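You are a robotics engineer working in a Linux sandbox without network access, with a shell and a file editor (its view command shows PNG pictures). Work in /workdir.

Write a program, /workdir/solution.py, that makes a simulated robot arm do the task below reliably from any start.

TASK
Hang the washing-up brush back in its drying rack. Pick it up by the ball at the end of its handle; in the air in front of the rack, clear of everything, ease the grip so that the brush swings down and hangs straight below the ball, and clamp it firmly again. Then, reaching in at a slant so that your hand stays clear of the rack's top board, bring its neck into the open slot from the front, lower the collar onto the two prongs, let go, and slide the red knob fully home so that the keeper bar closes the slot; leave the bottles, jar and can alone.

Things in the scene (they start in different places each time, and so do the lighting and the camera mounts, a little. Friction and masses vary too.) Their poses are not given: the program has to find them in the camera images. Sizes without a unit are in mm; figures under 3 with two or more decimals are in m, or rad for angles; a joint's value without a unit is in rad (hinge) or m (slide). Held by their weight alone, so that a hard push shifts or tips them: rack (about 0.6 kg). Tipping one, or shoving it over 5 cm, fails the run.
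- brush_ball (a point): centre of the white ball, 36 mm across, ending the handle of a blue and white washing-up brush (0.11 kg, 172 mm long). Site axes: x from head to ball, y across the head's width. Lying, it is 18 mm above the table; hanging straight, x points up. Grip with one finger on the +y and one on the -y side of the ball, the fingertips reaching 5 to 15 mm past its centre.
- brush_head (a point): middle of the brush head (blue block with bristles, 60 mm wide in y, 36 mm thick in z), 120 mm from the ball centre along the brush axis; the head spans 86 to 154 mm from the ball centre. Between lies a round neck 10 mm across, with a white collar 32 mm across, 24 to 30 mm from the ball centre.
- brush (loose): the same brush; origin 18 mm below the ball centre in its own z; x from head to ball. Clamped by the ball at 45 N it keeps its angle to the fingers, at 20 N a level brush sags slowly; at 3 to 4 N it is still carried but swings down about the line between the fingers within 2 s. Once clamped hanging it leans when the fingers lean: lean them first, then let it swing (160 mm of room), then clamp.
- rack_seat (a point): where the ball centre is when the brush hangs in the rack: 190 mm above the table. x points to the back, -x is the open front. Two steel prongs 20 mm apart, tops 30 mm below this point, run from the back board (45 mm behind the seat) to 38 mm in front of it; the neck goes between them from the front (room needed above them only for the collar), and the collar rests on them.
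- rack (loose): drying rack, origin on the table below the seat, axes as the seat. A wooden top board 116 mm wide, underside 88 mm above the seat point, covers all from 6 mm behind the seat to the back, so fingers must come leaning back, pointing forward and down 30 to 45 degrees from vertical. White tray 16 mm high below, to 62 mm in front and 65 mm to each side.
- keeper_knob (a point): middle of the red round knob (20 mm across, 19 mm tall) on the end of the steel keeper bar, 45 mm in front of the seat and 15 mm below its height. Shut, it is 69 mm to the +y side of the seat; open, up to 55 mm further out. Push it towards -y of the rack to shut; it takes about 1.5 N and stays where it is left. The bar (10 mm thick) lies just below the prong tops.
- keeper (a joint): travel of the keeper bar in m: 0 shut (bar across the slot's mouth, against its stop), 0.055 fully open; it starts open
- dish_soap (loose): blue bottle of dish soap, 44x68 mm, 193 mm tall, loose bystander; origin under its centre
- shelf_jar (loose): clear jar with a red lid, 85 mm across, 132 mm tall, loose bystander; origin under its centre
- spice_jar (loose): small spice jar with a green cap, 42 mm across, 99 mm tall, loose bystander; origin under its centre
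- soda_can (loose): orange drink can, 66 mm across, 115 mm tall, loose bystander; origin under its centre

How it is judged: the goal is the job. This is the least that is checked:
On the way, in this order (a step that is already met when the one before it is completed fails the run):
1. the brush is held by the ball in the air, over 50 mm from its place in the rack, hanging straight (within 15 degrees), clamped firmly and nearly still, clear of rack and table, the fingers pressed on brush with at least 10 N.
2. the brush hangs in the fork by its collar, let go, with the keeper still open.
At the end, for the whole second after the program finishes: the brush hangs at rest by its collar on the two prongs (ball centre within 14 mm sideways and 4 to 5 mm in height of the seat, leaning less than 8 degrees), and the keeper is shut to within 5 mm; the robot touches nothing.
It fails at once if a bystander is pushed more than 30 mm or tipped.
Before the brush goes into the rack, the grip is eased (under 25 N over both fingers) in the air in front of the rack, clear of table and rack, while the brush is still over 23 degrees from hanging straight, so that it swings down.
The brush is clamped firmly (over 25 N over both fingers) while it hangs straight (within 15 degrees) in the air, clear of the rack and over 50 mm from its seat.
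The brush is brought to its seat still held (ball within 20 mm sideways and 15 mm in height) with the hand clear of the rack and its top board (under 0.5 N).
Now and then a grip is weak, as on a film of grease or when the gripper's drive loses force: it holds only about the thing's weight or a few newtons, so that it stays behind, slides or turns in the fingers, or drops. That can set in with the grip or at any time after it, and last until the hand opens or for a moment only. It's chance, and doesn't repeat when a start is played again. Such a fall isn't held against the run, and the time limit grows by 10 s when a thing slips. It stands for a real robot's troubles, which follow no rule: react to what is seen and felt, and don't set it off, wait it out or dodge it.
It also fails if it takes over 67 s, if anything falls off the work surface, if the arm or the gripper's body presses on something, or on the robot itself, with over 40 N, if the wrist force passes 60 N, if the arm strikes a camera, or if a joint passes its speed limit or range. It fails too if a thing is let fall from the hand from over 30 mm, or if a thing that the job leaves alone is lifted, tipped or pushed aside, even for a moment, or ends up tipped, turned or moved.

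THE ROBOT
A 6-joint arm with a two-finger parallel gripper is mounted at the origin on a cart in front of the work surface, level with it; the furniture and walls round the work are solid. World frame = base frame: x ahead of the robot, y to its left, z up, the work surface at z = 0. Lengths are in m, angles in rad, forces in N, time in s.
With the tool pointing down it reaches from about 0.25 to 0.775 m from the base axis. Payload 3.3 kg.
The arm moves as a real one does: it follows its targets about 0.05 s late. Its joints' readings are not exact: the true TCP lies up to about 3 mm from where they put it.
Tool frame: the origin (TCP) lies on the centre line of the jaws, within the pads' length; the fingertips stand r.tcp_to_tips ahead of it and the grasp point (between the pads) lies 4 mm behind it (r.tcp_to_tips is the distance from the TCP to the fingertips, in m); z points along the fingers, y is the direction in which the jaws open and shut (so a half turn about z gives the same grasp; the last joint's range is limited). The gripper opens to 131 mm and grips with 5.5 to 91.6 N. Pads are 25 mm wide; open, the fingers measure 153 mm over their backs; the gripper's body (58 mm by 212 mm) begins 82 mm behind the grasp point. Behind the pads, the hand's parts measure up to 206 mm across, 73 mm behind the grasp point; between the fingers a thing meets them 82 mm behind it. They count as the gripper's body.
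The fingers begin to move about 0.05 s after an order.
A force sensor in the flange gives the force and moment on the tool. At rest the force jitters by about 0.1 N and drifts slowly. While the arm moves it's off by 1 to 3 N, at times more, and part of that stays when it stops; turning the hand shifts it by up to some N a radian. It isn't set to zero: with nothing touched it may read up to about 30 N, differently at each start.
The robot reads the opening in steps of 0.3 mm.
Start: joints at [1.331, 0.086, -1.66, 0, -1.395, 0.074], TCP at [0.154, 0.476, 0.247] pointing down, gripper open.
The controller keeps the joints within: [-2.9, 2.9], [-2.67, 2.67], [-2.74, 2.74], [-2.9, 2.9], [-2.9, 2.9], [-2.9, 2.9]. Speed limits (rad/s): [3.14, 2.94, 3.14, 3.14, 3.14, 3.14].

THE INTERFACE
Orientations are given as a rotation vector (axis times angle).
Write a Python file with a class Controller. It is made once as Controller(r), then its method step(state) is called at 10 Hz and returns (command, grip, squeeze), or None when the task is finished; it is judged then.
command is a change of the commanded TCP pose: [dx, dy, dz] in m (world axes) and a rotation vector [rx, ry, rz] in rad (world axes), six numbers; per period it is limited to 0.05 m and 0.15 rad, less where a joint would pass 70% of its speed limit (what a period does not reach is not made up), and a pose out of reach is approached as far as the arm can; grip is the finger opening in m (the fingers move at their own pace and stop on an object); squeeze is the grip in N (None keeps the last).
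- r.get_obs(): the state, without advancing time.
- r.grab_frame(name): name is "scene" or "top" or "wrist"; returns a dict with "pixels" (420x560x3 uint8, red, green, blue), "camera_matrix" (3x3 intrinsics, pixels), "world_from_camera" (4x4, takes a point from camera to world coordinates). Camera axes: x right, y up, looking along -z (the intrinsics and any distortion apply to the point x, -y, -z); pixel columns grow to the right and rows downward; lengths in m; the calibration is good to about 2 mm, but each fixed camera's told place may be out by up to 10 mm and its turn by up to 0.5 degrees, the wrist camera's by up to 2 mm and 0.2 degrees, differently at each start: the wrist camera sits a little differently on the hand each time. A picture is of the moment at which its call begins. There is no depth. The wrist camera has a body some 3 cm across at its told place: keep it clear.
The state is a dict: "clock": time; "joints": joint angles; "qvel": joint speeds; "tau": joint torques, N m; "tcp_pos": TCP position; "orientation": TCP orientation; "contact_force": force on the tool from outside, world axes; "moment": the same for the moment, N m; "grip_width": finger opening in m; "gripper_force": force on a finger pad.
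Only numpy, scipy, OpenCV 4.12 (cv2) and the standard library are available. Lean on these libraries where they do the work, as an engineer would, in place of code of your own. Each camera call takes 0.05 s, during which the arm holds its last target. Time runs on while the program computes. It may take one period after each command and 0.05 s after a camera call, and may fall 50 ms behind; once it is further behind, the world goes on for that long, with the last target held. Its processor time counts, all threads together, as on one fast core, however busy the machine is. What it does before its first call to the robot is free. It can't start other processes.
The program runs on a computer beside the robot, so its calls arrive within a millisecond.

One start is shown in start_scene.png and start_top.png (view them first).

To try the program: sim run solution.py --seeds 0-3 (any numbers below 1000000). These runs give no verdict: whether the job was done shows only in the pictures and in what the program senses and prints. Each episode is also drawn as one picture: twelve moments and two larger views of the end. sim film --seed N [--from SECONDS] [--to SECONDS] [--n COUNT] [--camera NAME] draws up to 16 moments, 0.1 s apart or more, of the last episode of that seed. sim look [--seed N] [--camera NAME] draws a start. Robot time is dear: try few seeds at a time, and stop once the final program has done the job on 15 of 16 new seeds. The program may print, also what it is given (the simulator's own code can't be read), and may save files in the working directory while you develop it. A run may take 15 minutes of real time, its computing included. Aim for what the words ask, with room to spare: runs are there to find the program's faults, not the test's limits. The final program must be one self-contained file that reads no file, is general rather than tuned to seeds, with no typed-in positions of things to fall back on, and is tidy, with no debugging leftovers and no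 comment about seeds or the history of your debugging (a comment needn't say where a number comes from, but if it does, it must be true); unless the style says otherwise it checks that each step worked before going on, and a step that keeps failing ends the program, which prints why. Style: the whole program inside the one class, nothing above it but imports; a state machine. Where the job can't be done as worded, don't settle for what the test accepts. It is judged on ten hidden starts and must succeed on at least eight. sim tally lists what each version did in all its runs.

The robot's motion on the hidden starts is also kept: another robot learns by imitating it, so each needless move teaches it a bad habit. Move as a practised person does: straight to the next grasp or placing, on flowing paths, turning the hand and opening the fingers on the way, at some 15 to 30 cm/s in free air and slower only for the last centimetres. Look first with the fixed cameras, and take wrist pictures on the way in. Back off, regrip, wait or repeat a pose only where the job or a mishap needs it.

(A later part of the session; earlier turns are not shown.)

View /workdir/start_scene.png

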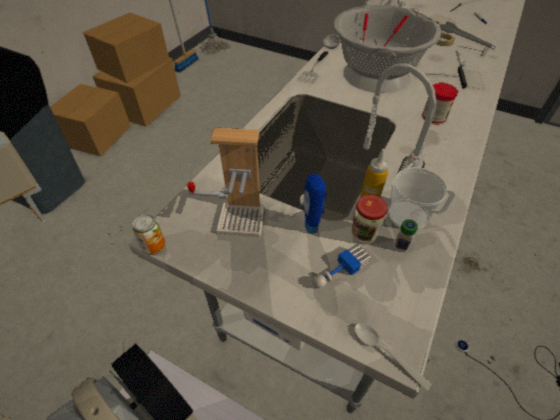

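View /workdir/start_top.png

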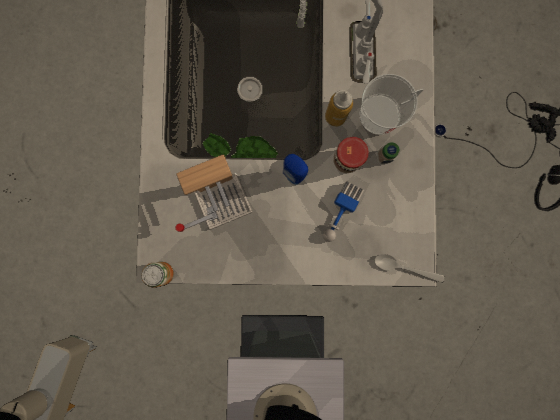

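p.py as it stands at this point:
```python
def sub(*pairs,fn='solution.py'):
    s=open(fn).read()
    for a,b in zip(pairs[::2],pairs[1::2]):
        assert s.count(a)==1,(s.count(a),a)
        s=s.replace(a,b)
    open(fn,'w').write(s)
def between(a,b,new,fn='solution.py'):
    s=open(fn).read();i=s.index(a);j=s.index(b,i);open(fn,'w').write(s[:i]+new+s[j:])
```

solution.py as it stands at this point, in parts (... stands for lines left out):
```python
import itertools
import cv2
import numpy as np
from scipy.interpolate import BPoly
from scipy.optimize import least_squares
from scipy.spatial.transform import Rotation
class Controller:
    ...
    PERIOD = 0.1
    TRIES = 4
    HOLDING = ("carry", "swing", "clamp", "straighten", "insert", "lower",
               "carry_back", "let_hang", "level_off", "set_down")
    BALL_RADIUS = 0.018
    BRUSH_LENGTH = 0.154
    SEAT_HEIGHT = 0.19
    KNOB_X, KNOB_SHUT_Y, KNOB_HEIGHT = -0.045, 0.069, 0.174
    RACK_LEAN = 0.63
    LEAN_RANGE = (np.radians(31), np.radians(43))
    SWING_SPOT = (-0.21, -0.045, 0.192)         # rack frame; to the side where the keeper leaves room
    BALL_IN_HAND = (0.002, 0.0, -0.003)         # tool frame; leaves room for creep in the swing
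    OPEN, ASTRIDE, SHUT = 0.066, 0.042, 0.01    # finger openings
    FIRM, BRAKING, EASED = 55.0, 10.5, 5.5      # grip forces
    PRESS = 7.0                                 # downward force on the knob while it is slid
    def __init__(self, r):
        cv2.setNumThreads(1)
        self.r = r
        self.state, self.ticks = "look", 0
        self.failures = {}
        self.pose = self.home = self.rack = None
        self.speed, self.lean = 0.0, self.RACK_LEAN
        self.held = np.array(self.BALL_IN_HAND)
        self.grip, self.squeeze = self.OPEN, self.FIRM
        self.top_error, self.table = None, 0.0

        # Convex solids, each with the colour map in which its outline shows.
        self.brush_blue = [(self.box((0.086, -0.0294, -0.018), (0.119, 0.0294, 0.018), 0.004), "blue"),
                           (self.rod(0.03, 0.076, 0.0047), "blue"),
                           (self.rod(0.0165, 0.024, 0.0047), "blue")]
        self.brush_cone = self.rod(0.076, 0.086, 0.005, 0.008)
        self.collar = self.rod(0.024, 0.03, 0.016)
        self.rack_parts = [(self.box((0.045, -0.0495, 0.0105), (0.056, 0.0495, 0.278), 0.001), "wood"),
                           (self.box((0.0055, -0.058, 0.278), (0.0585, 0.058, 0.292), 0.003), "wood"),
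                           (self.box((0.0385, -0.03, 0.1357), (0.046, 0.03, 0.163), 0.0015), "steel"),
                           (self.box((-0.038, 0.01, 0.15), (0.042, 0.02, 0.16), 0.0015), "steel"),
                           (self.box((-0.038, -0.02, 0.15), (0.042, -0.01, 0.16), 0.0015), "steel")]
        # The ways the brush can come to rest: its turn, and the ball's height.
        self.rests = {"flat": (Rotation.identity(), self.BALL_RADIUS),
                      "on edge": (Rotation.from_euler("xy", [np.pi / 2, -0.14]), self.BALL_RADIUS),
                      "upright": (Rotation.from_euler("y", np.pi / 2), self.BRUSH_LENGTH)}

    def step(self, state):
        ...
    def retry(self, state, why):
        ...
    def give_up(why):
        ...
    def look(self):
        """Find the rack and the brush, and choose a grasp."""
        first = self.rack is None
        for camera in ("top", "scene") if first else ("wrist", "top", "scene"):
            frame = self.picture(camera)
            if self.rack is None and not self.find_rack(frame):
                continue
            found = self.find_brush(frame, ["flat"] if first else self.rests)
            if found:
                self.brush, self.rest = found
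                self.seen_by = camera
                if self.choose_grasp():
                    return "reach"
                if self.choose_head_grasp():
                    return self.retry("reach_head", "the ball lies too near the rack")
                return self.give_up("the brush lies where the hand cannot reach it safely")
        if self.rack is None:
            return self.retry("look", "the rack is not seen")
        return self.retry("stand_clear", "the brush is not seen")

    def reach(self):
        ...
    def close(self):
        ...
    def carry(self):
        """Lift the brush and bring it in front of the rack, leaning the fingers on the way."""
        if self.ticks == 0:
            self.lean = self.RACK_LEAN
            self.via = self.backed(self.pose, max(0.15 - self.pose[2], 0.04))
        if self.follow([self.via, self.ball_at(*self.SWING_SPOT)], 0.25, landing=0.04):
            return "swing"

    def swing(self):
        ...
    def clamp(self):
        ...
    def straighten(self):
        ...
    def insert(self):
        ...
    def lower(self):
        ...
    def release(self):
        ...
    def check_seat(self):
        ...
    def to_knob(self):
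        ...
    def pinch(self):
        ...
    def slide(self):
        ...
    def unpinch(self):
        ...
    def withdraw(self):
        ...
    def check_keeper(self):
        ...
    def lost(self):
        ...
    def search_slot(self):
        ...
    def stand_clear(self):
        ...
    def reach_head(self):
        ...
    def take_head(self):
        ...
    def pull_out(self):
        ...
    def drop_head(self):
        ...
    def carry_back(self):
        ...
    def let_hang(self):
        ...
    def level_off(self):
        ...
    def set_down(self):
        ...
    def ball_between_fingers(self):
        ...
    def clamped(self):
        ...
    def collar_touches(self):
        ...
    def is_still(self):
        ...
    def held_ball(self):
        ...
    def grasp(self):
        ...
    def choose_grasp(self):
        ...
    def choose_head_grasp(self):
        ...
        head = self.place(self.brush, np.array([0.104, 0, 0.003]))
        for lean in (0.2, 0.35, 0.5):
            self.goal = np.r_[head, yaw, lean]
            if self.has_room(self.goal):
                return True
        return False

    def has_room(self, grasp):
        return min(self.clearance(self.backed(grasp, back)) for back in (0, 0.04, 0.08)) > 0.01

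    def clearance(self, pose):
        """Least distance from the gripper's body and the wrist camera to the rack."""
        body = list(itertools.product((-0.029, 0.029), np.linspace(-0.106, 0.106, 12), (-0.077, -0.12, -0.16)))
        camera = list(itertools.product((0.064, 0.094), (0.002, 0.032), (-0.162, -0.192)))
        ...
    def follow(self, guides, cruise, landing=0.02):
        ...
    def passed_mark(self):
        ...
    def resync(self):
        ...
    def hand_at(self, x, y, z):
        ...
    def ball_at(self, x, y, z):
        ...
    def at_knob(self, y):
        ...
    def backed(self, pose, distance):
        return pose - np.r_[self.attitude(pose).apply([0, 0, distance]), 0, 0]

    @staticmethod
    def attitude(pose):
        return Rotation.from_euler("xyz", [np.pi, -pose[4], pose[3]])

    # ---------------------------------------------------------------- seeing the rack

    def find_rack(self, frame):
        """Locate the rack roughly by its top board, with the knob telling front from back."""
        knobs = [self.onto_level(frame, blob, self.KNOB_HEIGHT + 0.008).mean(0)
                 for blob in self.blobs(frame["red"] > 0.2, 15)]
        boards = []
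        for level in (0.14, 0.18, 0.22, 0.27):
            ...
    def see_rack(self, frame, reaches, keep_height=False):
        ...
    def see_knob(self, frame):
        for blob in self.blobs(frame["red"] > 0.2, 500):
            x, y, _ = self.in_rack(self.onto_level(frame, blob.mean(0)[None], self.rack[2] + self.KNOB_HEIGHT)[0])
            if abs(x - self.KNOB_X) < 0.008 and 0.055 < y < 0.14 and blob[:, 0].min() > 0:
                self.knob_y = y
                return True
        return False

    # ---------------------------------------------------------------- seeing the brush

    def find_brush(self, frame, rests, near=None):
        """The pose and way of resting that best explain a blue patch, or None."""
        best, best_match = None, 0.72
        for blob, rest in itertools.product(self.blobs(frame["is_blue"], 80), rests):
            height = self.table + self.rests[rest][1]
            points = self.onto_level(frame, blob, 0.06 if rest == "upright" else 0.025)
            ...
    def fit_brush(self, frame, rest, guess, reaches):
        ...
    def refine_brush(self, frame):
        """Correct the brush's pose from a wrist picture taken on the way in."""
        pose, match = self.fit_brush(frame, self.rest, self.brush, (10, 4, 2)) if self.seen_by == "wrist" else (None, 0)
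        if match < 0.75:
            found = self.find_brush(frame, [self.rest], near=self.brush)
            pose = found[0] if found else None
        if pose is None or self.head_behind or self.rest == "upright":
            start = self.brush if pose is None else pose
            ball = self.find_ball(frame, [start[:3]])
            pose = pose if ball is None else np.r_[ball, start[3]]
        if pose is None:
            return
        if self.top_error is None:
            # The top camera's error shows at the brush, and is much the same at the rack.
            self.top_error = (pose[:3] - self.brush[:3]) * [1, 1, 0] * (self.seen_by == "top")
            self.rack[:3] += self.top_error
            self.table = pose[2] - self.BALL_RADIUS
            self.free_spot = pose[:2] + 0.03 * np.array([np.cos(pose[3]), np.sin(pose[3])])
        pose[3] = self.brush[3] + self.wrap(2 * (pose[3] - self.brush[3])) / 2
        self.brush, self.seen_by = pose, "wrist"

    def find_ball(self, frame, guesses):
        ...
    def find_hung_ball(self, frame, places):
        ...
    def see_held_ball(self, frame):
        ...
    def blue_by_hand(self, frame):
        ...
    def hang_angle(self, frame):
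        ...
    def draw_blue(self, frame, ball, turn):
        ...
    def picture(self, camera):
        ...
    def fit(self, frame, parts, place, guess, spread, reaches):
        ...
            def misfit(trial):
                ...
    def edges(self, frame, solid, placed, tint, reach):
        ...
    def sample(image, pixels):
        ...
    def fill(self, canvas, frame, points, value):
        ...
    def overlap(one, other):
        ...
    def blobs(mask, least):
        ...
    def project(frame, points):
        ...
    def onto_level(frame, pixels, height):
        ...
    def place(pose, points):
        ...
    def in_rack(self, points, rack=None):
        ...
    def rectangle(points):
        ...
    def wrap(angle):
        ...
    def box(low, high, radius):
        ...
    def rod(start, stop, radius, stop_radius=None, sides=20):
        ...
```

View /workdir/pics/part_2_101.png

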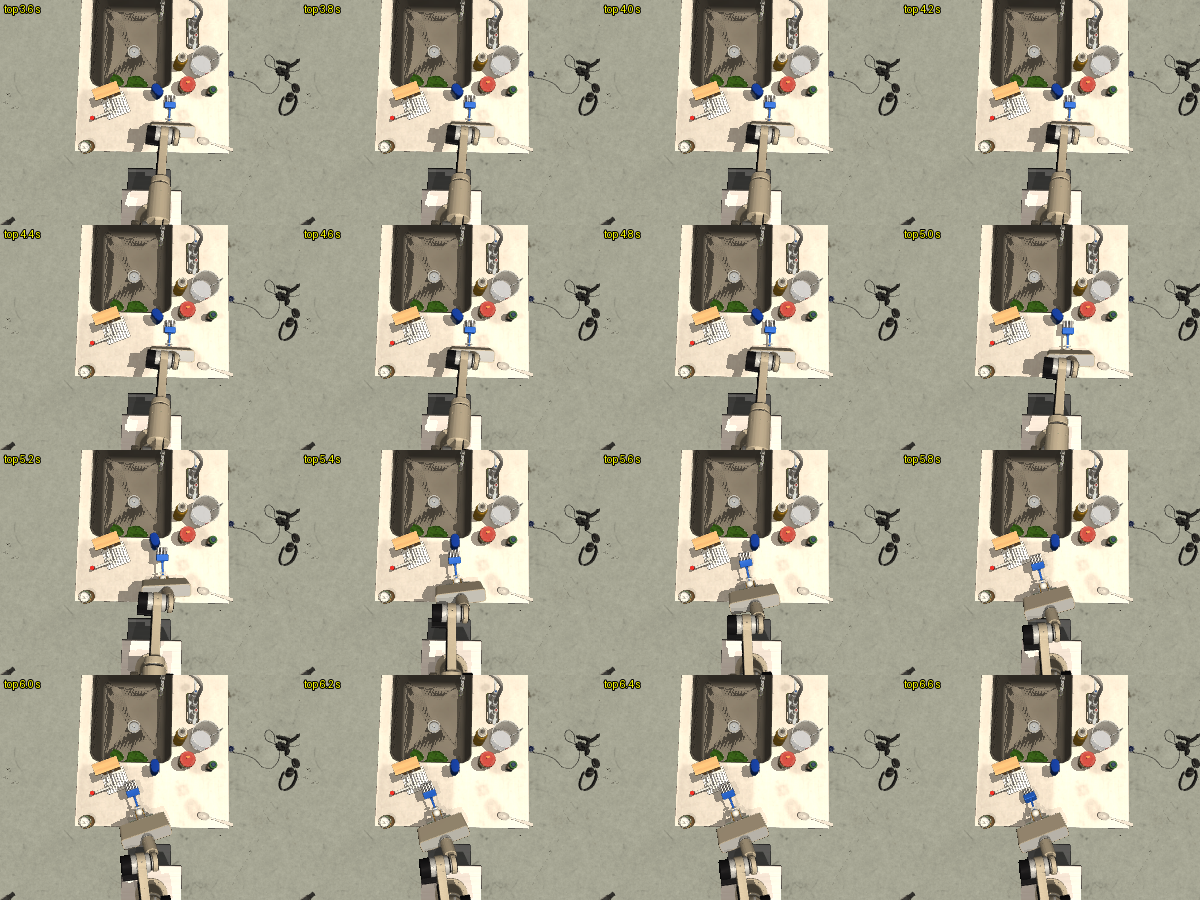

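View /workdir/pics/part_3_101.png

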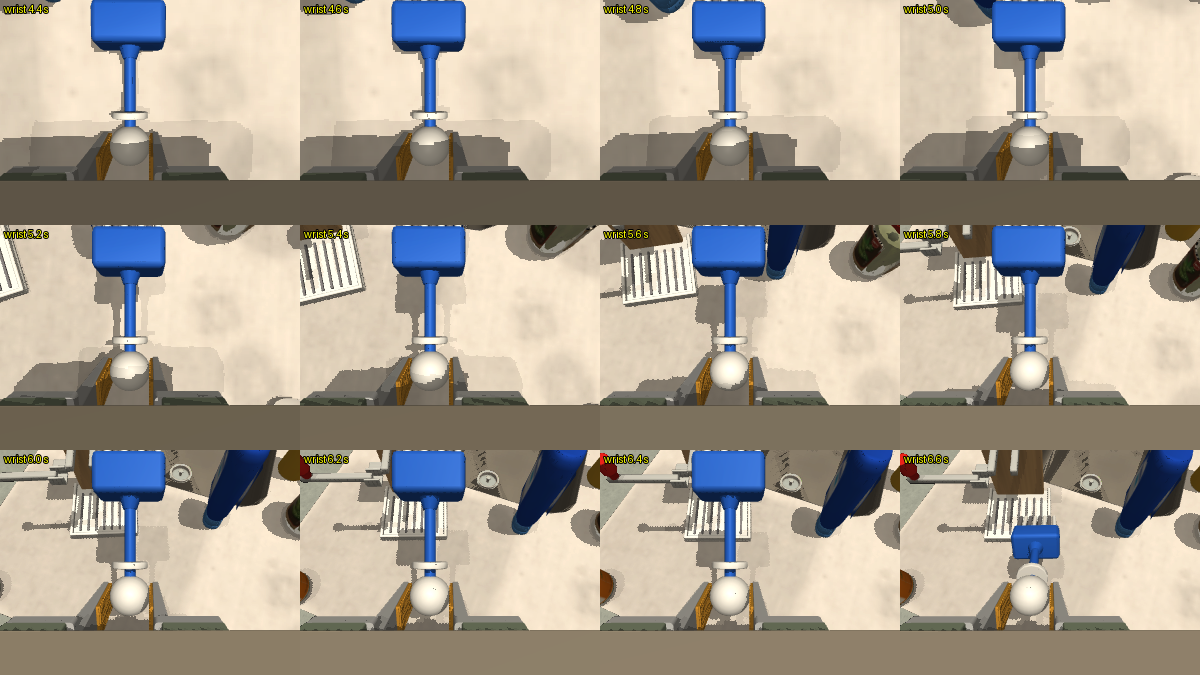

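```bash
cd /workdir && cat u.py off.py wrap.py; ls data | wc -l; ls data | tail -5; sim look --seed 101 --camera top
```

```text
import pickle,cv2,numpy as np,glob
from scipy.spatial.transform import Rotation as Rot
np.set_printoptions(precision=4,suppress=True,linewidth=160)
def load(i): return pickle.load(open('data/s%02d.pkl'%i,'rb'))
def proj(f,P):
    T=f['world_from_camera'];K=f['camera_matrix'];c=(np.atleast_2d(P)-T[:3,3])@T[:3,:3]*[1,-1,-1]
    return c[:,:2]/c[:,2:]*[K[0,0],K[1,1]]+K[:2,2]
def ray(f,uv):
    T=f['world_from_camera'];K=f['camera_matrix'];uv=np.atleast_2d(uv)
    d=np.c_[(uv-K[:2,2])/[K[0,0],K[1,1]],np.ones(len(uv))]*[1,-1,-1]
    return T[:3,3],d@T[:3,:3].T
def onz(f,uv,z):
    o,d=ray(f,uv);return o+d*((z-o[2])/d[:,2:])
def crop(f,box,sc): return cv2.resize(f['pixels'][box[1]:box[3],box[0]:box[2],::-1],None,fx=sc,fy=sc,interpolation=cv2.INTER_CUBIC)
def run(p): return pickle.load(open(p,'rb'))
def sheet(fr,out,n=4,box=(0,0,560,340),sc=1,gain=1.4):
    ims=[]
    for f in fr:
        im=np.clip(crop(f,box,sc)*gain,0,255).astype(np.uint8);cv2.putText(im,'%s %.2f'%(f['state'],f['st']['clock']),(5,18),0,.55,(255,0,255),2);ims.append(im)
    while len(ims)%n: ims.append(ims[0]*0)
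    cv2.imwrite(out,np.vstack([np.hstack(ims[i:i+n]) for i in range(0,len(ims),n)]))
def show(log,states=None,t0=0,t1=99):
    for st,n,p,g,q,c in log:
        if (states is None or n in states) and t0<=st['clock']<=t1: print('%.2f %-7s'%(st['clock'],n),(st['tcp_pos']*1000).round(1),st['contact_force'].round(1),st['moment'].round(3),'w %.1f f %.1f q %.1f cpu %.3f'%(st['grip_width']*1000,st['gripper_force'],q,c))
def last(n=1): return sorted(glob.glob('data/run_*'))[-n:]
def notes(log): print('\n'.join(log[0][0].get('notes',[])))
def ends(ps,out='pics/a.png'):
    fs=[]
    for p in ps:
        log,fr=run(p);fs.append(dict(fr[-1],state=p[-10:-4]))
    sheet(fs,out,4,sc=.85)
def summ(ps):
    for p in ps:
        log,fr=run(p);N=log[0][0].get('notes',[]);print(p)
        import re
        sw=[n for n in N if ' ang ' in n];print('   ang',[n.split()[3] for n in sw]);print('   held',[n[n.index('['):] for n in (sw[:2]+sw[-2:])])
        for n in N:
            if 'check_' in n: print('  ',n)
        S=[l[0]['contact_force'][2] for l in log if l[1]=='slide']
        S and print('   press',(np.array(S)-S[0]).round(0))
        q=np.array([l[0]['joints'] for l in log]);v=np.array([abs(l[0]['qvel']).max() for l in log]);print('   q5max %.2f vmax %.2f in %s'%(q[:,4].max(),v.max(),log[v.argmax()][1]))
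from u import *
import solution,time
class R:
    def grab_frame(s,n): return s.f
r=R();C=solution.Controller(r)
def pic(f,name=None,st=None):
    r.f=f;C.obs=st or f['st'];C.resync();return C.picture(name or f['name'])

import pickle as _pk, time as _t, os as _os
_Base=Controller
class _R:
    def __init__(s,r,o): s.r=r;s.o=o;s.tcp_to_tips=r.tcp_to_tips
    def get_obs(s): return s.r.get_obs()
    def grab_frame(s,n):
        f=s.r.grab_frame(n); s.o._fr.append(dict(f,name=n,st=s.o._st,state=s.o.state)); return f
class Controller(_Base):
    def __init__(s,r):
        s._fr=[];s._log=[];s._raw=r;super().__init__(_R(r,s))
    def _fault(s,out): return out
    def step(s,st):
        s._st=st;name=s.state;t=_t.process_time()
        try: out=super().step(st)
        except Exception:
            import traceback;print(traceback.format_exc());out=None
        s._log.append((st,name,s.pose.copy(),s.grip,s.squeeze,_t.process_time()-t))
        if out is None or st['clock']>65:
            for n in ('scene','top','wrist'): s.r.grab_frame(n)
            tag='data/run_%d.pkl'%(_t.time_ns()//1000%10**10);_pk.dump((s._log,s._fr if len(s._fr)<50 else s._fr[:35]+s._fr[-15:]),open(tag,'wb'))
            seq=[(l[1],l[0]['clock']) for i,l in enumerate(s._log) if i==0 or l[1]!=s._log[i-1][1]]
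            w=[(l[0]['clock'],l[1],l[0]['gripper_force']) for k,l in zip(s._log,s._log[1:]) if l[1] in('carry','swing','clamp','insert','lower','slide') and l[0]['gripper_force']<.8*min(k[4],l[4])]
            w and print('WEAK',' '.join('%.1f/%s/%.1f'%x for x in w[:6]),len(w))
            print(tag,' '.join('%s@%.1f'%x for x in seq),'maxcpu %.3f'%max(l[5] for l in s._log[1:] or s._log));return None
        return s._fault(out)
    def see_rack(s,*a,**k):
        o=super().see_rack(*a,**k);s._n('rack',o,s.rack);return o
    def see_knob(s,*a):
        o=super().see_knob(*a);s._n('knob',o,[s.knob_y,s.in_rack(s.obs['tcp_pos'])[1]-s.knob_y]);return o
    def hang_angle(s,*a):
        o=super().hang_angle(*a);s._n('ang',o if o is None else round(np.degrees(o)),s.held);return o
    def refine_brush(s,*a):
        super().refine_brush(*a);s._n('brush',s.rest+' '+s.seen_by,s.brush)
    def find_ball(s,*a):
        o=super().find_ball(*a)
        if s.state in('check_seat','check_keeper','search_slot'): s._n('ball',o is not None,[] if o is None else s.in_rack(o))
        return o
    def _n(s,a,b,c):
        s._log and s._log[0][0].setdefault('notes',[]).append('%.2f %s %s %s %s'%(s.obs['clock'],s.state,a,b,(np.array(c)*1000).round(1)))
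55
s15.pkl
s16.pkl
s17.pkl
s18.pkl
s19.pkl
picture: /workdir/pics/look_4.png
```

```bash
cd /workdir && cat > by.py <<'E'
from off import *
import glob
tops=[]
for p in sorted(glob.glob('data/run_*')):
    log,fr=run(p)
    f=[x for x in fr if x['name']=='top'][0]
    tops.append((p[-10:-4],f,f['st']))
d=load(0);print(type(d),d.keys() if hasattr(d,'keys') else len(d))
print(tops[0][1]['world_from_camera'],tops[0][1]['camera_matrix'])
ims=[]
for n,f,st in tops[-20:]:
    ims.append(crop(f,(170,110,400,290),1.35))
cv2.imwrite('pics/a.png',np.vstack([np.hstack(ims[i:i+4]) for i in range(0,20,4)]))
E
python3 by.py
```

View /workdir/pics/a.png

View /workdir/pics/look_4.png

```text
<class 'dict'> dict_keys(['scene', 'top', 'wrist', 'state'])
[[-0.0355  0.9959 -0.0827  0.4509]
 [-0.9994 -0.0349  0.0082  0.0338]
 [ 0.0053  0.0829  0.9965  1.4307]
 [ 0.      0.      0.      1.    ]] [[516.6444   0.     274.6921]
 [  0.     516.6444 212.4192]
 [  0.       0.       1.    ]]
```

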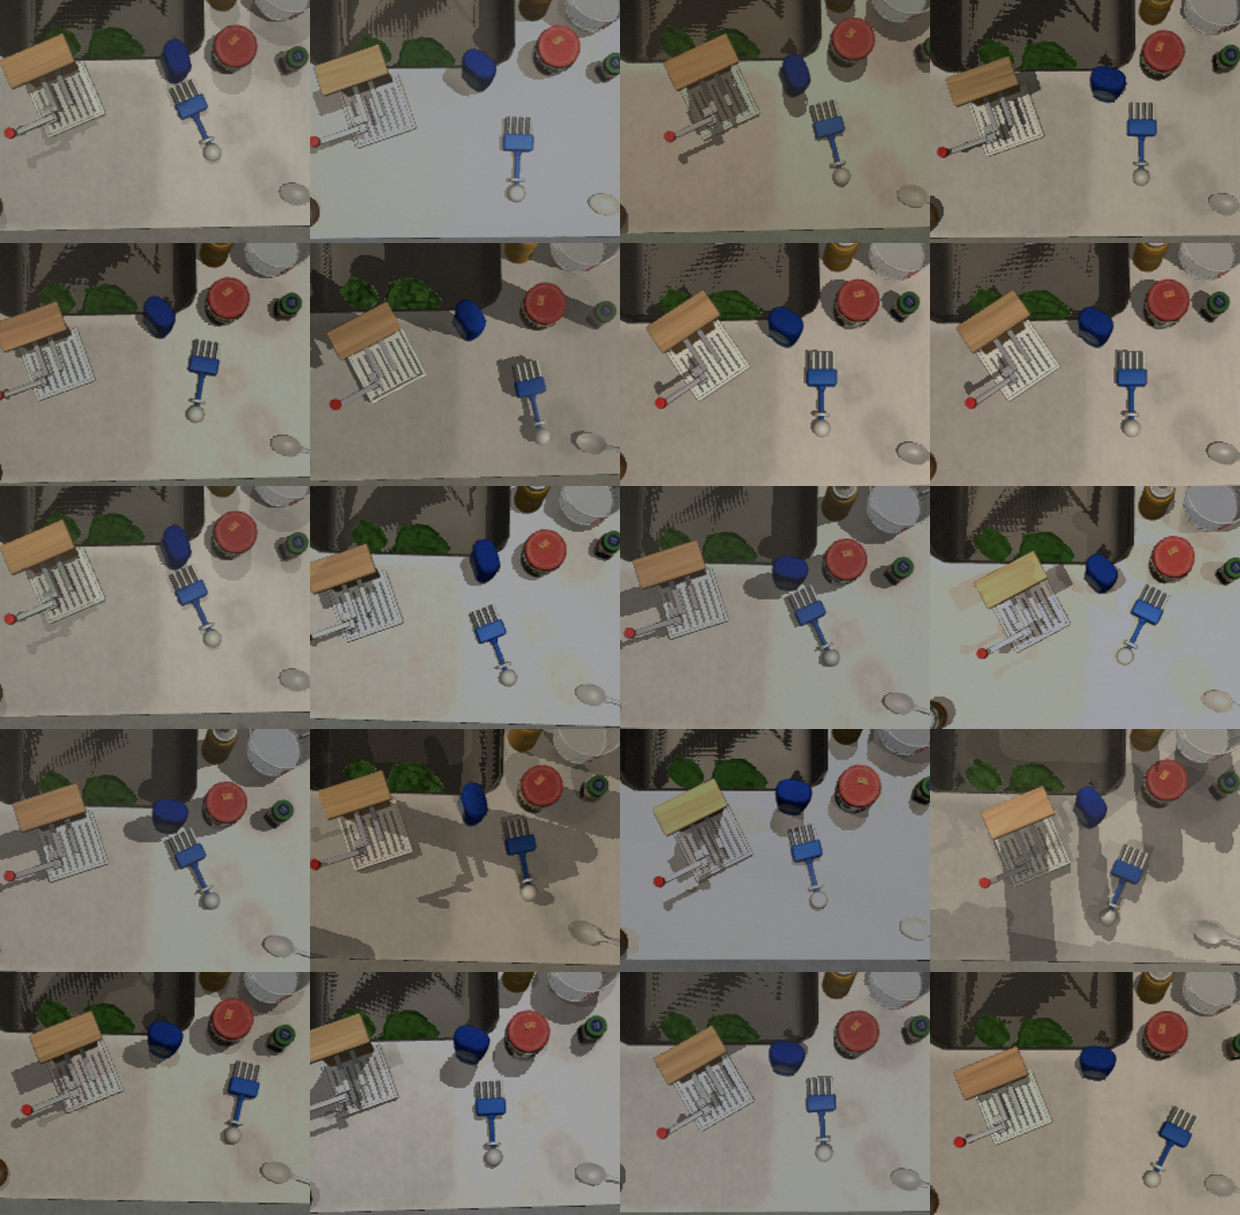

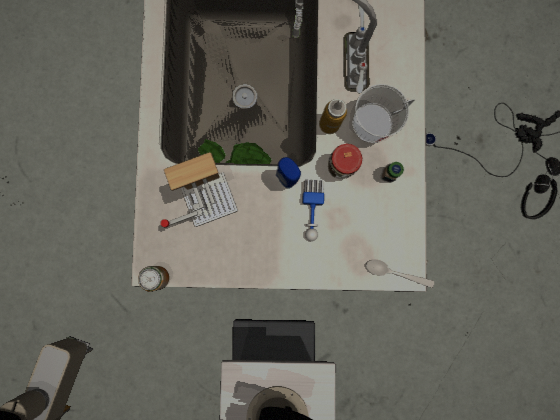

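```bash
cd /workdir && cp solution.py solution_v23.py && python3 - <<'E'
from p import *
sub('''from scipy.spatial.transform import Rotation
''','''from scipy.spatial import KDTree
from scipy.spatial.transform import Rotation
''',
'''        self.pose = self.home = self.rack = None
''','''        self.pose = self.home = self.rack = self.bystanders = None
''',
'''                self.seen_by = camera
                if self.choose_grasp():
''','''                self.seen_by = camera
                if self.bystanders is None:
                    self.bystanders = self.find_bystanders(frame)
                if self.choose_grasp():
''',
'''            self.via = self.backed(self.pose, max(0.15 - self.pose[2], 0.04))
        if self.follow([self.via, self.ball_at(*self.SWING_SPOT)], 0.25, landing=0.04):
''','''            self.via = self.choose_lift(self.ball_at(*self.SWING_SPOT))
        if self.follow([self.via, self.ball_at(*self.SWING_SPOT)], 0.25, landing=0.04):
''',
'''    def has_room(self, grasp):
''','''    def choose_lift(self, goal):
        """The guide for the lift: up, and back as far as the brush's head needs to pass the bystanders."""
        lifted = self.backed(self.pose, max(0.15 - self.pose[2], 0.04))
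        back = -np.r_[np.cos(self.brush[3]), np.sin(self.brush[3]), 0, 0, 0]
        outline = list(itertools.product((0.09, 0.12, self.BRUSH_LENGTH), (-0.03, 0, 0.03), (-0.018, 0.018)))
        head = self.place(self.brush, self.rests[self.rest][0].apply(outline)) + self.pose[:3] - self.grasp()[:3]
        in_hand = self.attitude(self.pose).inv().apply(head - self.pose[:3])
        shares = np.linspace(0, 1, 16)
        for draw in np.arange(0, 0.13, 0.02):
            via = lifted + draw * back
            poses = BPoly(np.array([self.pose, via, goal])[:, None], [0, 1])(shares)
            swept = np.array([pose[:3] + self.attitude(pose).apply(in_hand) for pose in poses])
            gaps = self.bystanders.query(swept[..., :2] - self.top_error[:2])[0].min(1)
            if np.all(gaps >= np.minimum(gaps[0] + 0.05 * shares, 0.03)):
                break
        return via

    def has_room(self, grasp):
''',
'''    # ---------------------------------------------------------------- seeing the brush
''','''    def find_bystanders(self, frame):
        """A search tree of the ground covered by the soap bottle and the jar, which stand by the brush."""
        head = self.place(self.brush, np.array([0.1, 0, 0]))
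        patches = [self.onto_level(frame, blob, height)[:, :2]
                   for mask, height in ((frame["is_blue"], 0.04), (frame["red"] > 0.2, 0.13))
                   for blob in self.blobs(mask, 150)]
        others = [patch for patch in patches if np.linalg.norm(patch.mean(0) - head[:2]) > 0.04]
        return KDTree(np.vstack([np.empty((0, 2))] + others))

    # ---------------------------------------------------------------- seeing the brush
''',
'''-- seeing the rack
''','''-- seeing the rack and its neighbours
''')
E
mkdir -p looks; for s in $(seq 100 139); do f=$(sim look --seed $s --camera top | sed 's/picture: //'); cp $f looks/$s.png; done; ls looks | wc -l
cat > by.py <<'E'
from off import *
import glob,itertools,time
from scipy.interpolate import BPoly
tops=[]
for i in range(20):
    d=load(i);tops.append(('s%d'%i,d['top'],d['state']))
st=tops[0][2]
T=np.mean([t[1]['world_from_camera'] for t in tops],0);U,_,V=np.linalg.svd(T[:3,:3]);T[:3,:3]=U@V
for s in range(100,140):
    tops.append((str(s),dict(pixels=cv2.imread(f'looks/{s}.png')[...,::-1].copy(),world_from_camera=T,camera_matrix=tops[0][1]['camera_matrix']),st))
ims=[]
for n,f,st in tops:
    C.rack=C.bystanders=C.top_error=None
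    F=pic(f,'top',st)
    if not C.find_rack(F): print(n,'norack');continue
    fb=C.find_brush(F,['flat'])
    if not fb: print(n,'nobrush');continue
    C.brush,C.rest=fb;C.bystanders=C.find_bystanders(F);C.choose_grasp();C.top_error=np.zeros(3)
    C.pose=C.grasp();goal=C.ball_at(*C.SWING_SPOT)
    t=time.process_time();via=C.choose_lift(goal);t=time.process_time()-t
    old=C.backed(C.pose,max(0.15-C.pose[2],0.04))
    out=list(itertools.product(np.linspace(.086,.154,8),np.linspace(-.03,.03,7),(-0.018,0.018)))
    ih=C.attitude(C.pose).inv().apply(C.place(C.brush,np.array(out))-C.pose[:3])
    G=[]
    im=crop(f,(170,110,400,290),1.35)
    for v,col in((old,(0,0,255)),(via,(0,255,0))):
        P=BPoly(np.array([C.pose,v,goal])[:,None],[0,1])(np.linspace(0,1,50))
        sw=np.array([p[:3]+C.attitude(p).apply(ih) for p in P]);g=C.bystanders.query(sw[...,:2])[0].min(1);G.append(g)
        for k in (-1,-13):
            q=sw[:,k].copy();q[:,2]=.04
            cv2.polylines(im,[((proj(f,q)-[170,110])*1.35).astype(np.int32)],False,col)
    for q in ((proj(f,np.c_[C.bystanders.data,np.full(C.bystanders.n,.04)])-[170,110])*1.35).astype(int)[::3]: cv2.circle(im,q,0,(0,255,255))
    cv2.putText(im,n,(3,15),0,.5,(255,0,255),2);ims.append((G[0].min(),im))
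    print(n,'start %.0f old %.0f new %.0f new(after 20%%) %.0f draw %.0f minx %.0f cpu %.3f n %d'%(G[0][0]*1e3,G[0].min()*1e3,G[1].min()*1e3,G[1][10:].min()*1e3,np.linalg.norm(via-old)*1e3,P[:,0].min()*1e3,t,C.bystanders.n))
ims=[i for g,i in sorted(ims,key=lambda x:x[0])][:16]
cv2.imwrite('pics/a.png',np.vstack([np.hstack(ims[i:i+4]) for i in range(0,16,4)]))
E
python3 by.py
```

View /workdir/pics/a.png

```text
40
s0 start 1 old 0 new 1 new(after 20%) 21 draw 40 minx 433 cpu 0.006 n 1221
s1 start 18 old 17 new 18 new(after 20%) 32 draw 40 minx 422 cpu 0.007 n 1187
s2 start 26 old 26 new 26 new(after 20%) 37 draw 0 minx 419 cpu 0.003 n 1171
s3 start 28 old 28 new 28 new(after 20%) 35 draw 0 minx 422 cpu 0.003 n 1168
s4 start 68 old 48 new 48 new(after 20%) 48 draw 0 minx 441 cpu 0.003 n 1164
s5 start 33 old 33 new 33 new(after 20%) 38 draw 0 minx 433 cpu 0.003 n 1189
s6 start 11 old 11 new 11 new(after 20%) 26 draw 20 minx 435 cpu 0.004 n 1068
s7 start 7 old 7 new 7 new(after 20%) 24 draw 20 minx 435 cpu 0.004 n 1234
s8 start 23 old 0 new 23 new(after 20%) 30 draw 100 minx 447 cpu 0.012 n 1177
s9 start 42 old 35 new 35 new(after 20%) 35 draw 0 minx 441 cpu 0.003 n 1170
s10 start 76 old 60 new 60 new(after 20%) 60 draw 0 minx 427 cpu 0.003 n 1106
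s11 start 13 old 13 new 13 new(after 20%) 29 draw 20 minx 391 cpu 0.005 n 1223
s12 start 48 old 48 new 48 new(after 20%) 55 draw 0 minx 414 cpu 0.003 n 1170
s13 start 8 old 8 new 8 new(after 20%) 28 draw 40 minx 455 cpu 0.006 n 1141
s14 start 31 old 23 new 30 new(after 20%) 30 draw 20 minx 447 cpu 0.005 n 1228
s15 start 79 old 79 new 79 new(after 20%) 84 draw 0 minx 424 cpu 0.003 n 1109
s16 start 37 old 37 new 37 new(after 20%) 38 draw 0 minx 433 cpu 0.002 n 1080
s17 start 88 old 63 new 63 new(after 20%) 63 draw 0 minx 414 cpu 0.003 n 1180
s18 start 23 old 23 new 23 new(after 20%) 35 draw 40 minx 420 cpu 0.006 n 1135
s19 start 33 old 32 new 32 new(after 20%) 32 draw 0 minx 424 cpu 0.003 n 1140
100 start 27 old 27 new 27 new(after 20%) 36 draw 0 minx 436 cpu 0.002 n 991
101 start 13 old 3 new 13 new(after 20%) 27 draw 80 minx 408 cpu 0.006 n 1151
102 start 35 old 35 new 35 new(after 20%) 42 draw 0 minx 417 cpu 0.002 n 1101
103 start 70 old 50 new 50 new(after 20%) 50 draw 0 minx 407 cpu 0.002 n 1166
104 start 8 old 8 new 8 new(after 20%) 24 draw 20 minx 450 cpu 0.003 n 1249
105 start 33 old 33 new 33 new(after 20%) 40 draw 0 minx 441 cpu 0.002 n 1180
106 start 60 old 35 new 35 new(after 20%) 35 draw 0 minx 409 cpu 0.002 n 1195
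107 start 63 old 46 new 46 new(after 20%) 46 draw 0 minx 418 cpu 0.002 n 1197
108 start 65 old 48 new 48 new(after 20%) 48 draw 0 minx 423 cpu 0.002 n 1229
109 start 60 old 60 new 60 new(after 20%) 62 draw 0 minx 403 cpu 0.002 n 1227
110 start 35 old 10 new 30 new(after 20%) 30 draw 80 minx 417 cpu 0.007 n 1186
111 start 64 old 49 new 49 new(after 20%) 49 draw 0 minx 408 cpu 0.002 n 1217
112 start 35 old 35 new 35 new(after 20%) 41 draw 0 minx 385 cpu 0.002 n 1172
113 start 18 old 18 new 18 new(after 20%) 33 draw 20 minx 457 cpu 0.003 n 1116
114 start 13 old 13 new 13 new(after 20%) 34 draw 40 minx 440 cpu 0.004 n 1186
115 start 64 old 35 new 35 new(after 20%) 35 draw 0 minx 418 cpu 0.002 n 1197
116 start 49 old 49 new 49 new(after 20%) 53 draw 0 minx 430 cpu 0.002 n 1050
117 start 66 old 40 new 40 new(after 20%) 40 draw 0 minx 438 cpu 0.002 n 1161
118 start 66 old 64 new 64 new(after 20%) 64 draw 0 minx 408 cpu 0.002 n 1174
119 start 70 old 61 new 61 new(after 20%) 61 draw 0 minx 416 cpu 0.002 n 1199
120 start 24 old 24 new 24 new(after 20%) 38 draw 20 minx 456 cpu 0.003 n 1186
121 start 12 old 12 new 12 new(after 20%) 29 draw 20 minx 440 cpu 0.003 n 1073
122 start 51 old 51 new 51 new(after 20%) 60 draw 0 minx 453 cpu 0.002 n 1021
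123 start 3 old 3 new 3 new(after 20%) 19 draw 20 minx 443 cpu 0.003 n 1204
124 start 0 old 0 new 0 new(after 20%) 21 draw 40 minx 433 cpu 0.004 n 1156
125 start 33 old 16 new 32 new(after 20%) 32 draw 40 minx 449 cpu 0.004 n 1025
126 start 43 old 43 new 43 new(after 20%) 48 draw 0 minx 431 cpu 0.002 n 1197
127 start 33 old 27 new 33 new(after 20%) 34 draw 20 minx 438 cpu 0.003 n 1137
128 start 14 old 14 new 14 new(after 20%) 26 draw 20 minx 451 cpu 0.003 n 1209
129 start 51 old 42 new 42 new(after 20%) 42 draw 0 minx 416 cpu 0.002 n 1213
130 start 34 old 34 new 34 new(after 20%) 42 draw 0 minx 444 cpu 0.002 n 1185
131 start 4 old 4 new 4 new(after 20%) 24 draw 40 minx 439 cpu 0.004 n 1171
132 start 25 old 25 new 25 new(after 20%) 39 draw 20 minx 442 cpu 0.003 n 1175
133 start 46 old 46 new 46 new(after 20%) 47 draw 0 minx 426 cpu 0.002 n 1064
134 start 19 old 19 new 19 new(after 20%) 35 draw 40 minx 436 cpu 0.004 n 1050
135 start 42 old 42 new 42 new(after 20%) 48 draw 0 minx 445 cpu 0.002 n 1116
136 start 50 old 43 new 43 new(after 20%) 43 draw 0 minx 412 cpu 0.002 n 1160
137 start 45 old 29 new 33 new(after 20%) 33 draw 20 minx 453 cpu 0.003 n 1201
138 start 33 old 33 new 33 new(after 20%) 37 draw 0 minx 442 cpu 0.002 n 1006
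139 start 54 old 54 new 54 new(after 20%) 62 draw 0 minx 391 cpu 0.002 n 1145
```

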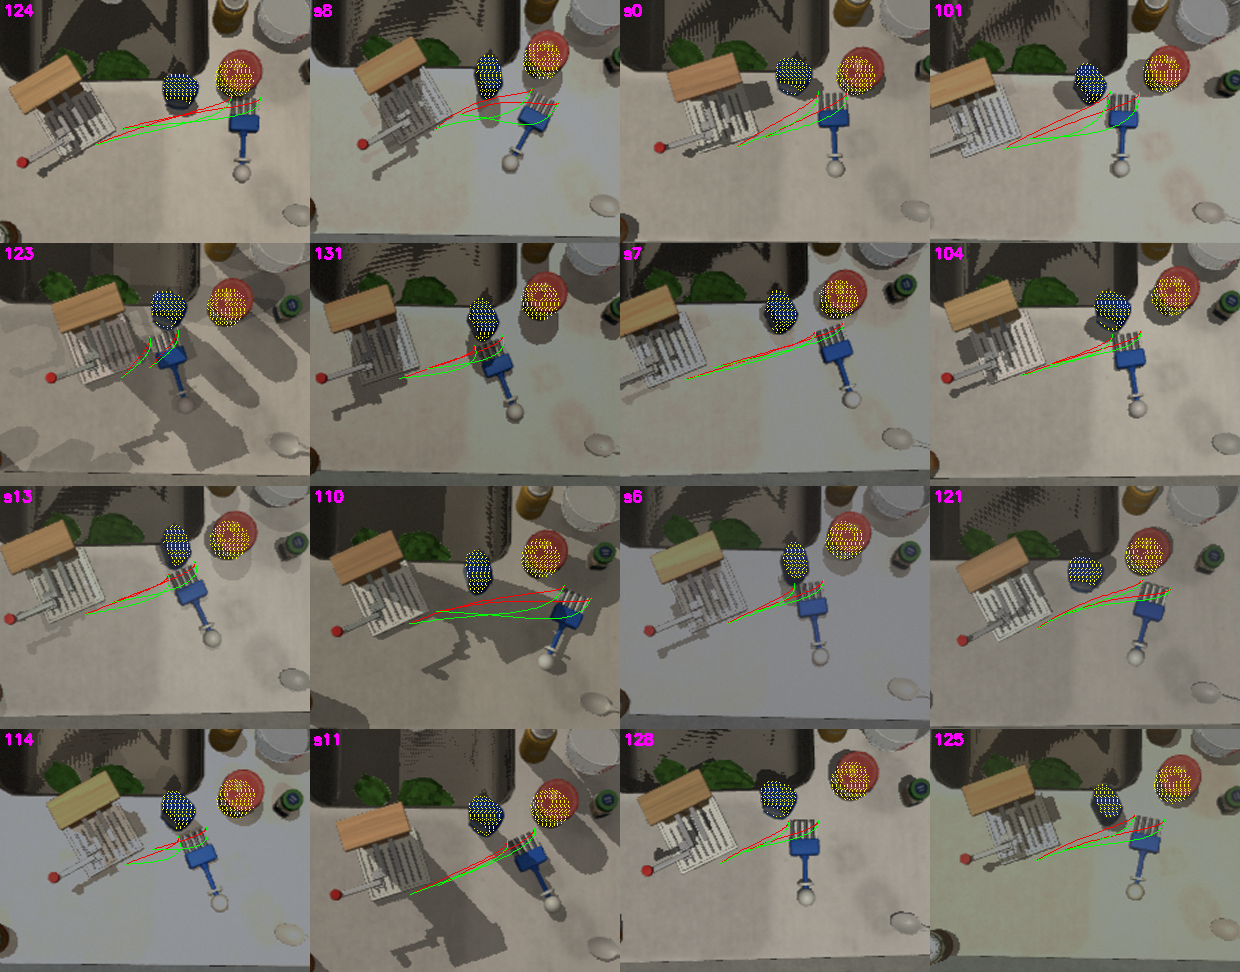

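```bash
cd /workdir && python3 - <<'E'
from p import *
sub('''np.minimum(gaps[0] + 0.05 * shares, 0.03)''','''np.minimum(gaps[0] + 0.08 * shares, min(gaps[-1], 0.04))''',
'np.arange(0, 0.13, 0.02):\n            via','np.arange(0, 0.15, 0.02):\n            via')
E
python3 by.py | awk '$15>0 || $12>0' | sort -k12 -n | awk '{print}' | tail -32
```

View /workdir/pics/a.png

```text
s19 start 33 old 32 new 33 new(after 20%) 40 draw 20 minx 424 cpu 0.003 n 1140
s2 start 26 old 26 new 26 new(after 20%) 44 draw 20 minx 419 cpu 0.003 n 1171
s5 start 33 old 33 new 33 new(after 20%) 47 draw 20 minx 424 cpu 0.003 n 1189
s9 start 42 old 35 new 42 new(after 20%) 43 draw 20 minx 433 cpu 0.003 n 1170
104 start 8 old 8 new 8 new(after 20%) 30 draw 40 minx 446 cpu 0.004 n 1249
112 start 35 old 35 new 35 new(after 20%) 53 draw 40 minx 385 cpu 0.004 n 1172
113 start 18 old 18 new 18 new(after 20%) 39 draw 40 minx 454 cpu 0.004 n 1116
120 start 24 old 24 new 24 new(after 20%) 45 draw 40 minx 447 cpu 0.004 n 1186
123 start 3 old 3 new 3 new(after 20%) 26 draw 40 minx 443 cpu 0.004 n 1204
128 start 14 old 14 new 14 new(after 20%) 33 draw 40 minx 444 cpu 0.004 n 1209
132 start 25 old 25 new 25 new(after 20%) 46 draw 40 minx 436 cpu 0.004 n 1175
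s11 start 13 old 13 new 13 new(after 20%) 32 draw 40 minx 391 cpu 0.004 n 1223
s3 start 28 old 28 new 28 new(after 20%) 48 draw 40 minx 416 cpu 0.004 n 1168
s6 start 11 old 11 new 11 new(after 20%) 33 draw 40 minx 430 cpu 0.004 n 1068
s7 start 7 old 7 new 7 new(after 20%) 30 draw 40 minx 435 cpu 0.004 n 1234
114 start 13 old 13 new 13 new(after 20%) 40 draw 60 minx 431 cpu 0.005 n 1186
121 start 12 old 12 new 12 new(after 20%) 42 draw 60 minx 427 cpu 0.005 n 1073
131 start 4 old 4 new 4 new(after 20%) 31 draw 60 minx 431 cpu 0.007 n 1171
134 start 19 old 19 new 19 new(after 20%) 42 draw 60 minx 427 cpu 0.008 n 1050
137 start 45 old 29 new 42 new(after 20%) 42 draw 60 minx 435 cpu 0.006 n 1201
s0 start 1 old 0 new 1 new(after 20%) 27 draw 60 minx 431 cpu 0.005 n 1221
s1 start 18 old 17 new 18 new(after 20%) 39 draw 60 minx 412 cpu 0.005 n 1187
s13 start 8 old 8 new 8 new(after 20%) 34 draw 60 minx 450 cpu 0.007 n 1141
s14 start 31 old 23 new 31 new(after 20%) 43 draw 60 minx 427 cpu 0.005 n 1228
s18 start 23 old 23 new 23 new(after 20%) 41 draw 60 minx 413 cpu 0.005 n 1135
102 start 35 old 35 new 35 new(after 20%) 58 draw 80 minx 408 cpu 0.006 n 1101
124 start 0 old 0 new 0 new(after 20%) 34 draw 80 minx 415 cpu 0.007 n 1156
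101 start 13 old 3 new 13 new(after 20%) 31 draw 100 minx 400 cpu 0.009 n 1151
127 start 33 old 27 new 33 new(after 20%) 53 draw 100 minx 408 cpu 0.007 n 1137
110 start 35 old 10 new 35 new(after 20%) 40 draw 120 minx 400 cpu 0.009 n 1186
125 start 33 old 16 new 33 new(after 20%) 55 draw 140 minx 405 cpu 0.009 n 1025
s8 start 23 old 0 new 23 new(after 20%) 42 draw 140 minx 430 cpu 0.011 n 1177
```

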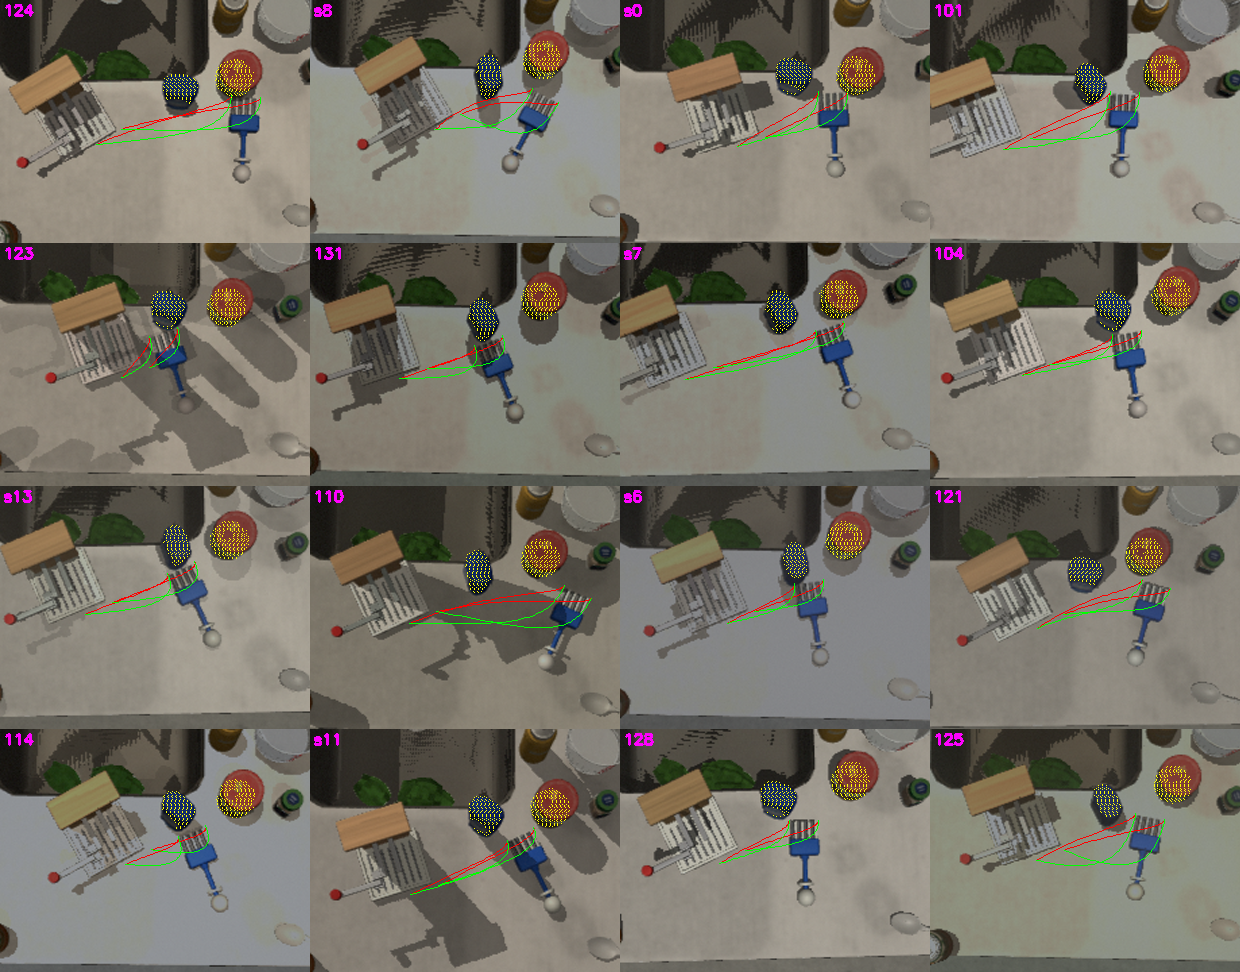

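```bash
cd /workdir && python3 - <<'E'
from p import *
between('    def choose_lift(','    def has_room(','''    def choose_lift(self, goal):
        """The guide for the lift: up, and back as far as the brush's head needs to pass the bystanders."""
        lifted = self.backed(self.pose, max(0.15 - self.pose[2], 0.04))
        back = -np.r_[np.cos(self.brush[3]), np.sin(self.brush[3]), 0, 0, 0]
        outline = list(itertools.product((0.09, 0.12, self.BRUSH_LENGTH), (-0.03, 0, 0.03), (-0.018, 0.018)))
        head = self.place(self.brush, self.rests[self.rest][0].apply(outline))
        in_hand = self.attitude(self.pose).inv().apply(head - self.pose[:3])
        bystanders, shares = KDTree(self.bystanders), np.linspace(0, 1, 16)

        def shortfall(via):
            poses = BPoly(np.array([self.pose, via, goal])[:, None], [0, 1])(shares)
            swept = np.array([pose[:3] + self.attitude(pose).apply(in_hand) for pose in poses])
            gaps = bystanders.query(swept[..., :2])[0].min(1)
            # The head may start close to one of them, so the gap asked for widens along the way.
            wanted = np.minimum(gaps[0] - 0.004 + 0.09 * shares, min(gaps[-1], 0.04))
            return max(np.max(wanted - gaps), 0)

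        return min((lifted + draw * back for draw in np.arange(0, 0.15, 0.02)), key=shortfall)

''')
sub('''                    self.bystanders = self.find_bystanders(frame)
''','''                    self.bystanders = self.find_bystanders(frame)
                    self.free_spot = self.place(self.brush, np.array([0.03, 0, 0]))[:2]
''',
'''            # The top camera's error shows at the brush, and is much the same at the rack.
''','''            # The top camera's error shows at the brush, and is much the same at the things round it.
''',
'''            self.table = pose[2] - self.BALL_RADIUS
            self.free_spot = pose[:2] + 0.03 * np.array([np.cos(pose[3]), np.sin(pose[3])])
''','''            self.bystanders += self.top_error[:2]
            self.free_spot += self.top_error[:2]
            self.table = pose[2] - self.BALL_RADIUS
''',
'''"""A search tree of the ground covered by the soap bottle and the jar, which stand by the brush."""''',
'''"""Points of the table covered by the blue bottle and the red-lidded jar, which stand near the brush."""''',
'return KDTree(np.vstack([np.empty((0, 2))] + others))','return np.vstack([np.empty((0, 2))] + others)')
s=open('by.py').read().replace('C.bystanders.query','KDTree(C.bystanders).query').replace('C.bystanders.data','C.bystanders').replace('C.bystanders.n','len(C.bystanders)')
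s='from scipy.spatial import KDTree\n'+s+'''
C.bystanders=np.empty((0,2));print('empty',C.choose_lift(goal)-old)
'''
open('by.py','w').write(s)
E
python3 by.py | awk '$12>30 || $1=="empty"' | sort -k12 -n; awk 'length>120{print FNR": "length}' solution.py
```

```text
empty [0. 0. 0. 0. 0.]
104 start 8 old 8 new 8 new(after 20%) 30 draw 40 minx 446 cpu 0.015 n 1249
113 start 18 old 18 new 18 new(after 20%) 39 draw 40 minx 454 cpu 0.011 n 1116
120 start 24 old 24 new 24 new(after 20%) 45 draw 40 minx 447 cpu 0.016 n 1186
123 start 3 old 3 new 3 new(after 20%) 26 draw 40 minx 443 cpu 0.014 n 1204
128 start 14 old 14 new 14 new(after 20%) 33 draw 40 minx 444 cpu 0.015 n 1209
132 start 25 old 25 new 25 new(after 20%) 46 draw 40 minx 436 cpu 0.016 n 1175
s0 start 1 old 0 new 1 new(after 20%) 21 draw 40 minx 433 cpu 0.016 n 1221
s6 start 11 old 11 new 11 new(after 20%) 33 draw 40 minx 430 cpu 0.015 n 1068
s7 start 7 old 7 new 7 new(after 20%) 30 draw 40 minx 435 cpu 0.017 n 1234
114 start 13 old 13 new 13 new(after 20%) 40 draw 60 minx 431 cpu 0.017 n 1186
121 start 12 old 12 new 12 new(after 20%) 42 draw 60 minx 427 cpu 0.016 n 1073
127 start 33 old 27 new 33 new(after 20%) 43 draw 60 minx 426 cpu 0.015 n 1137
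131 start 4 old 4 new 4 new(after 20%) 31 draw 60 minx 431 cpu 0.014 n 1171
134 start 19 old 19 new 19 new(after 20%) 42 draw 60 minx 427 cpu 0.016 n 1050
137 start 45 old 29 new 42 new(after 20%) 42 draw 60 minx 435 cpu 0.014 n 1201
s1 start 18 old 17 new 18 new(after 20%) 39 draw 60 minx 412 cpu 0.016 n 1187
s13 start 8 old 8 new 8 new(after 20%) 34 draw 60 minx 450 cpu 0.018 n 1141
s14 start 31 old 23 new 31 new(after 20%) 43 draw 60 minx 427 cpu 0.016 n 1228
s18 start 23 old 23 new 23 new(after 20%) 41 draw 60 minx 413 cpu 0.015 n 1135
124 start 0 old 0 new 0 new(after 20%) 34 draw 80 minx 415 cpu 0.016 n 1156
101 start 13 old 3 new 13 new(after 20%) 31 draw 100 minx 400 cpu 0.015 n 1151
110 start 35 old 10 new 35 new(after 20%) 40 draw 120 minx 400 cpu 0.017 n 1186
125 start 33 old 16 new 33 new(after 20%) 50 draw 120 minx 415 cpu 0.015 n 1025
s8 start 23 old 0 new 23 new(after 20%) 42 draw 140 minx 430 cpu 0.016 n 1177
```

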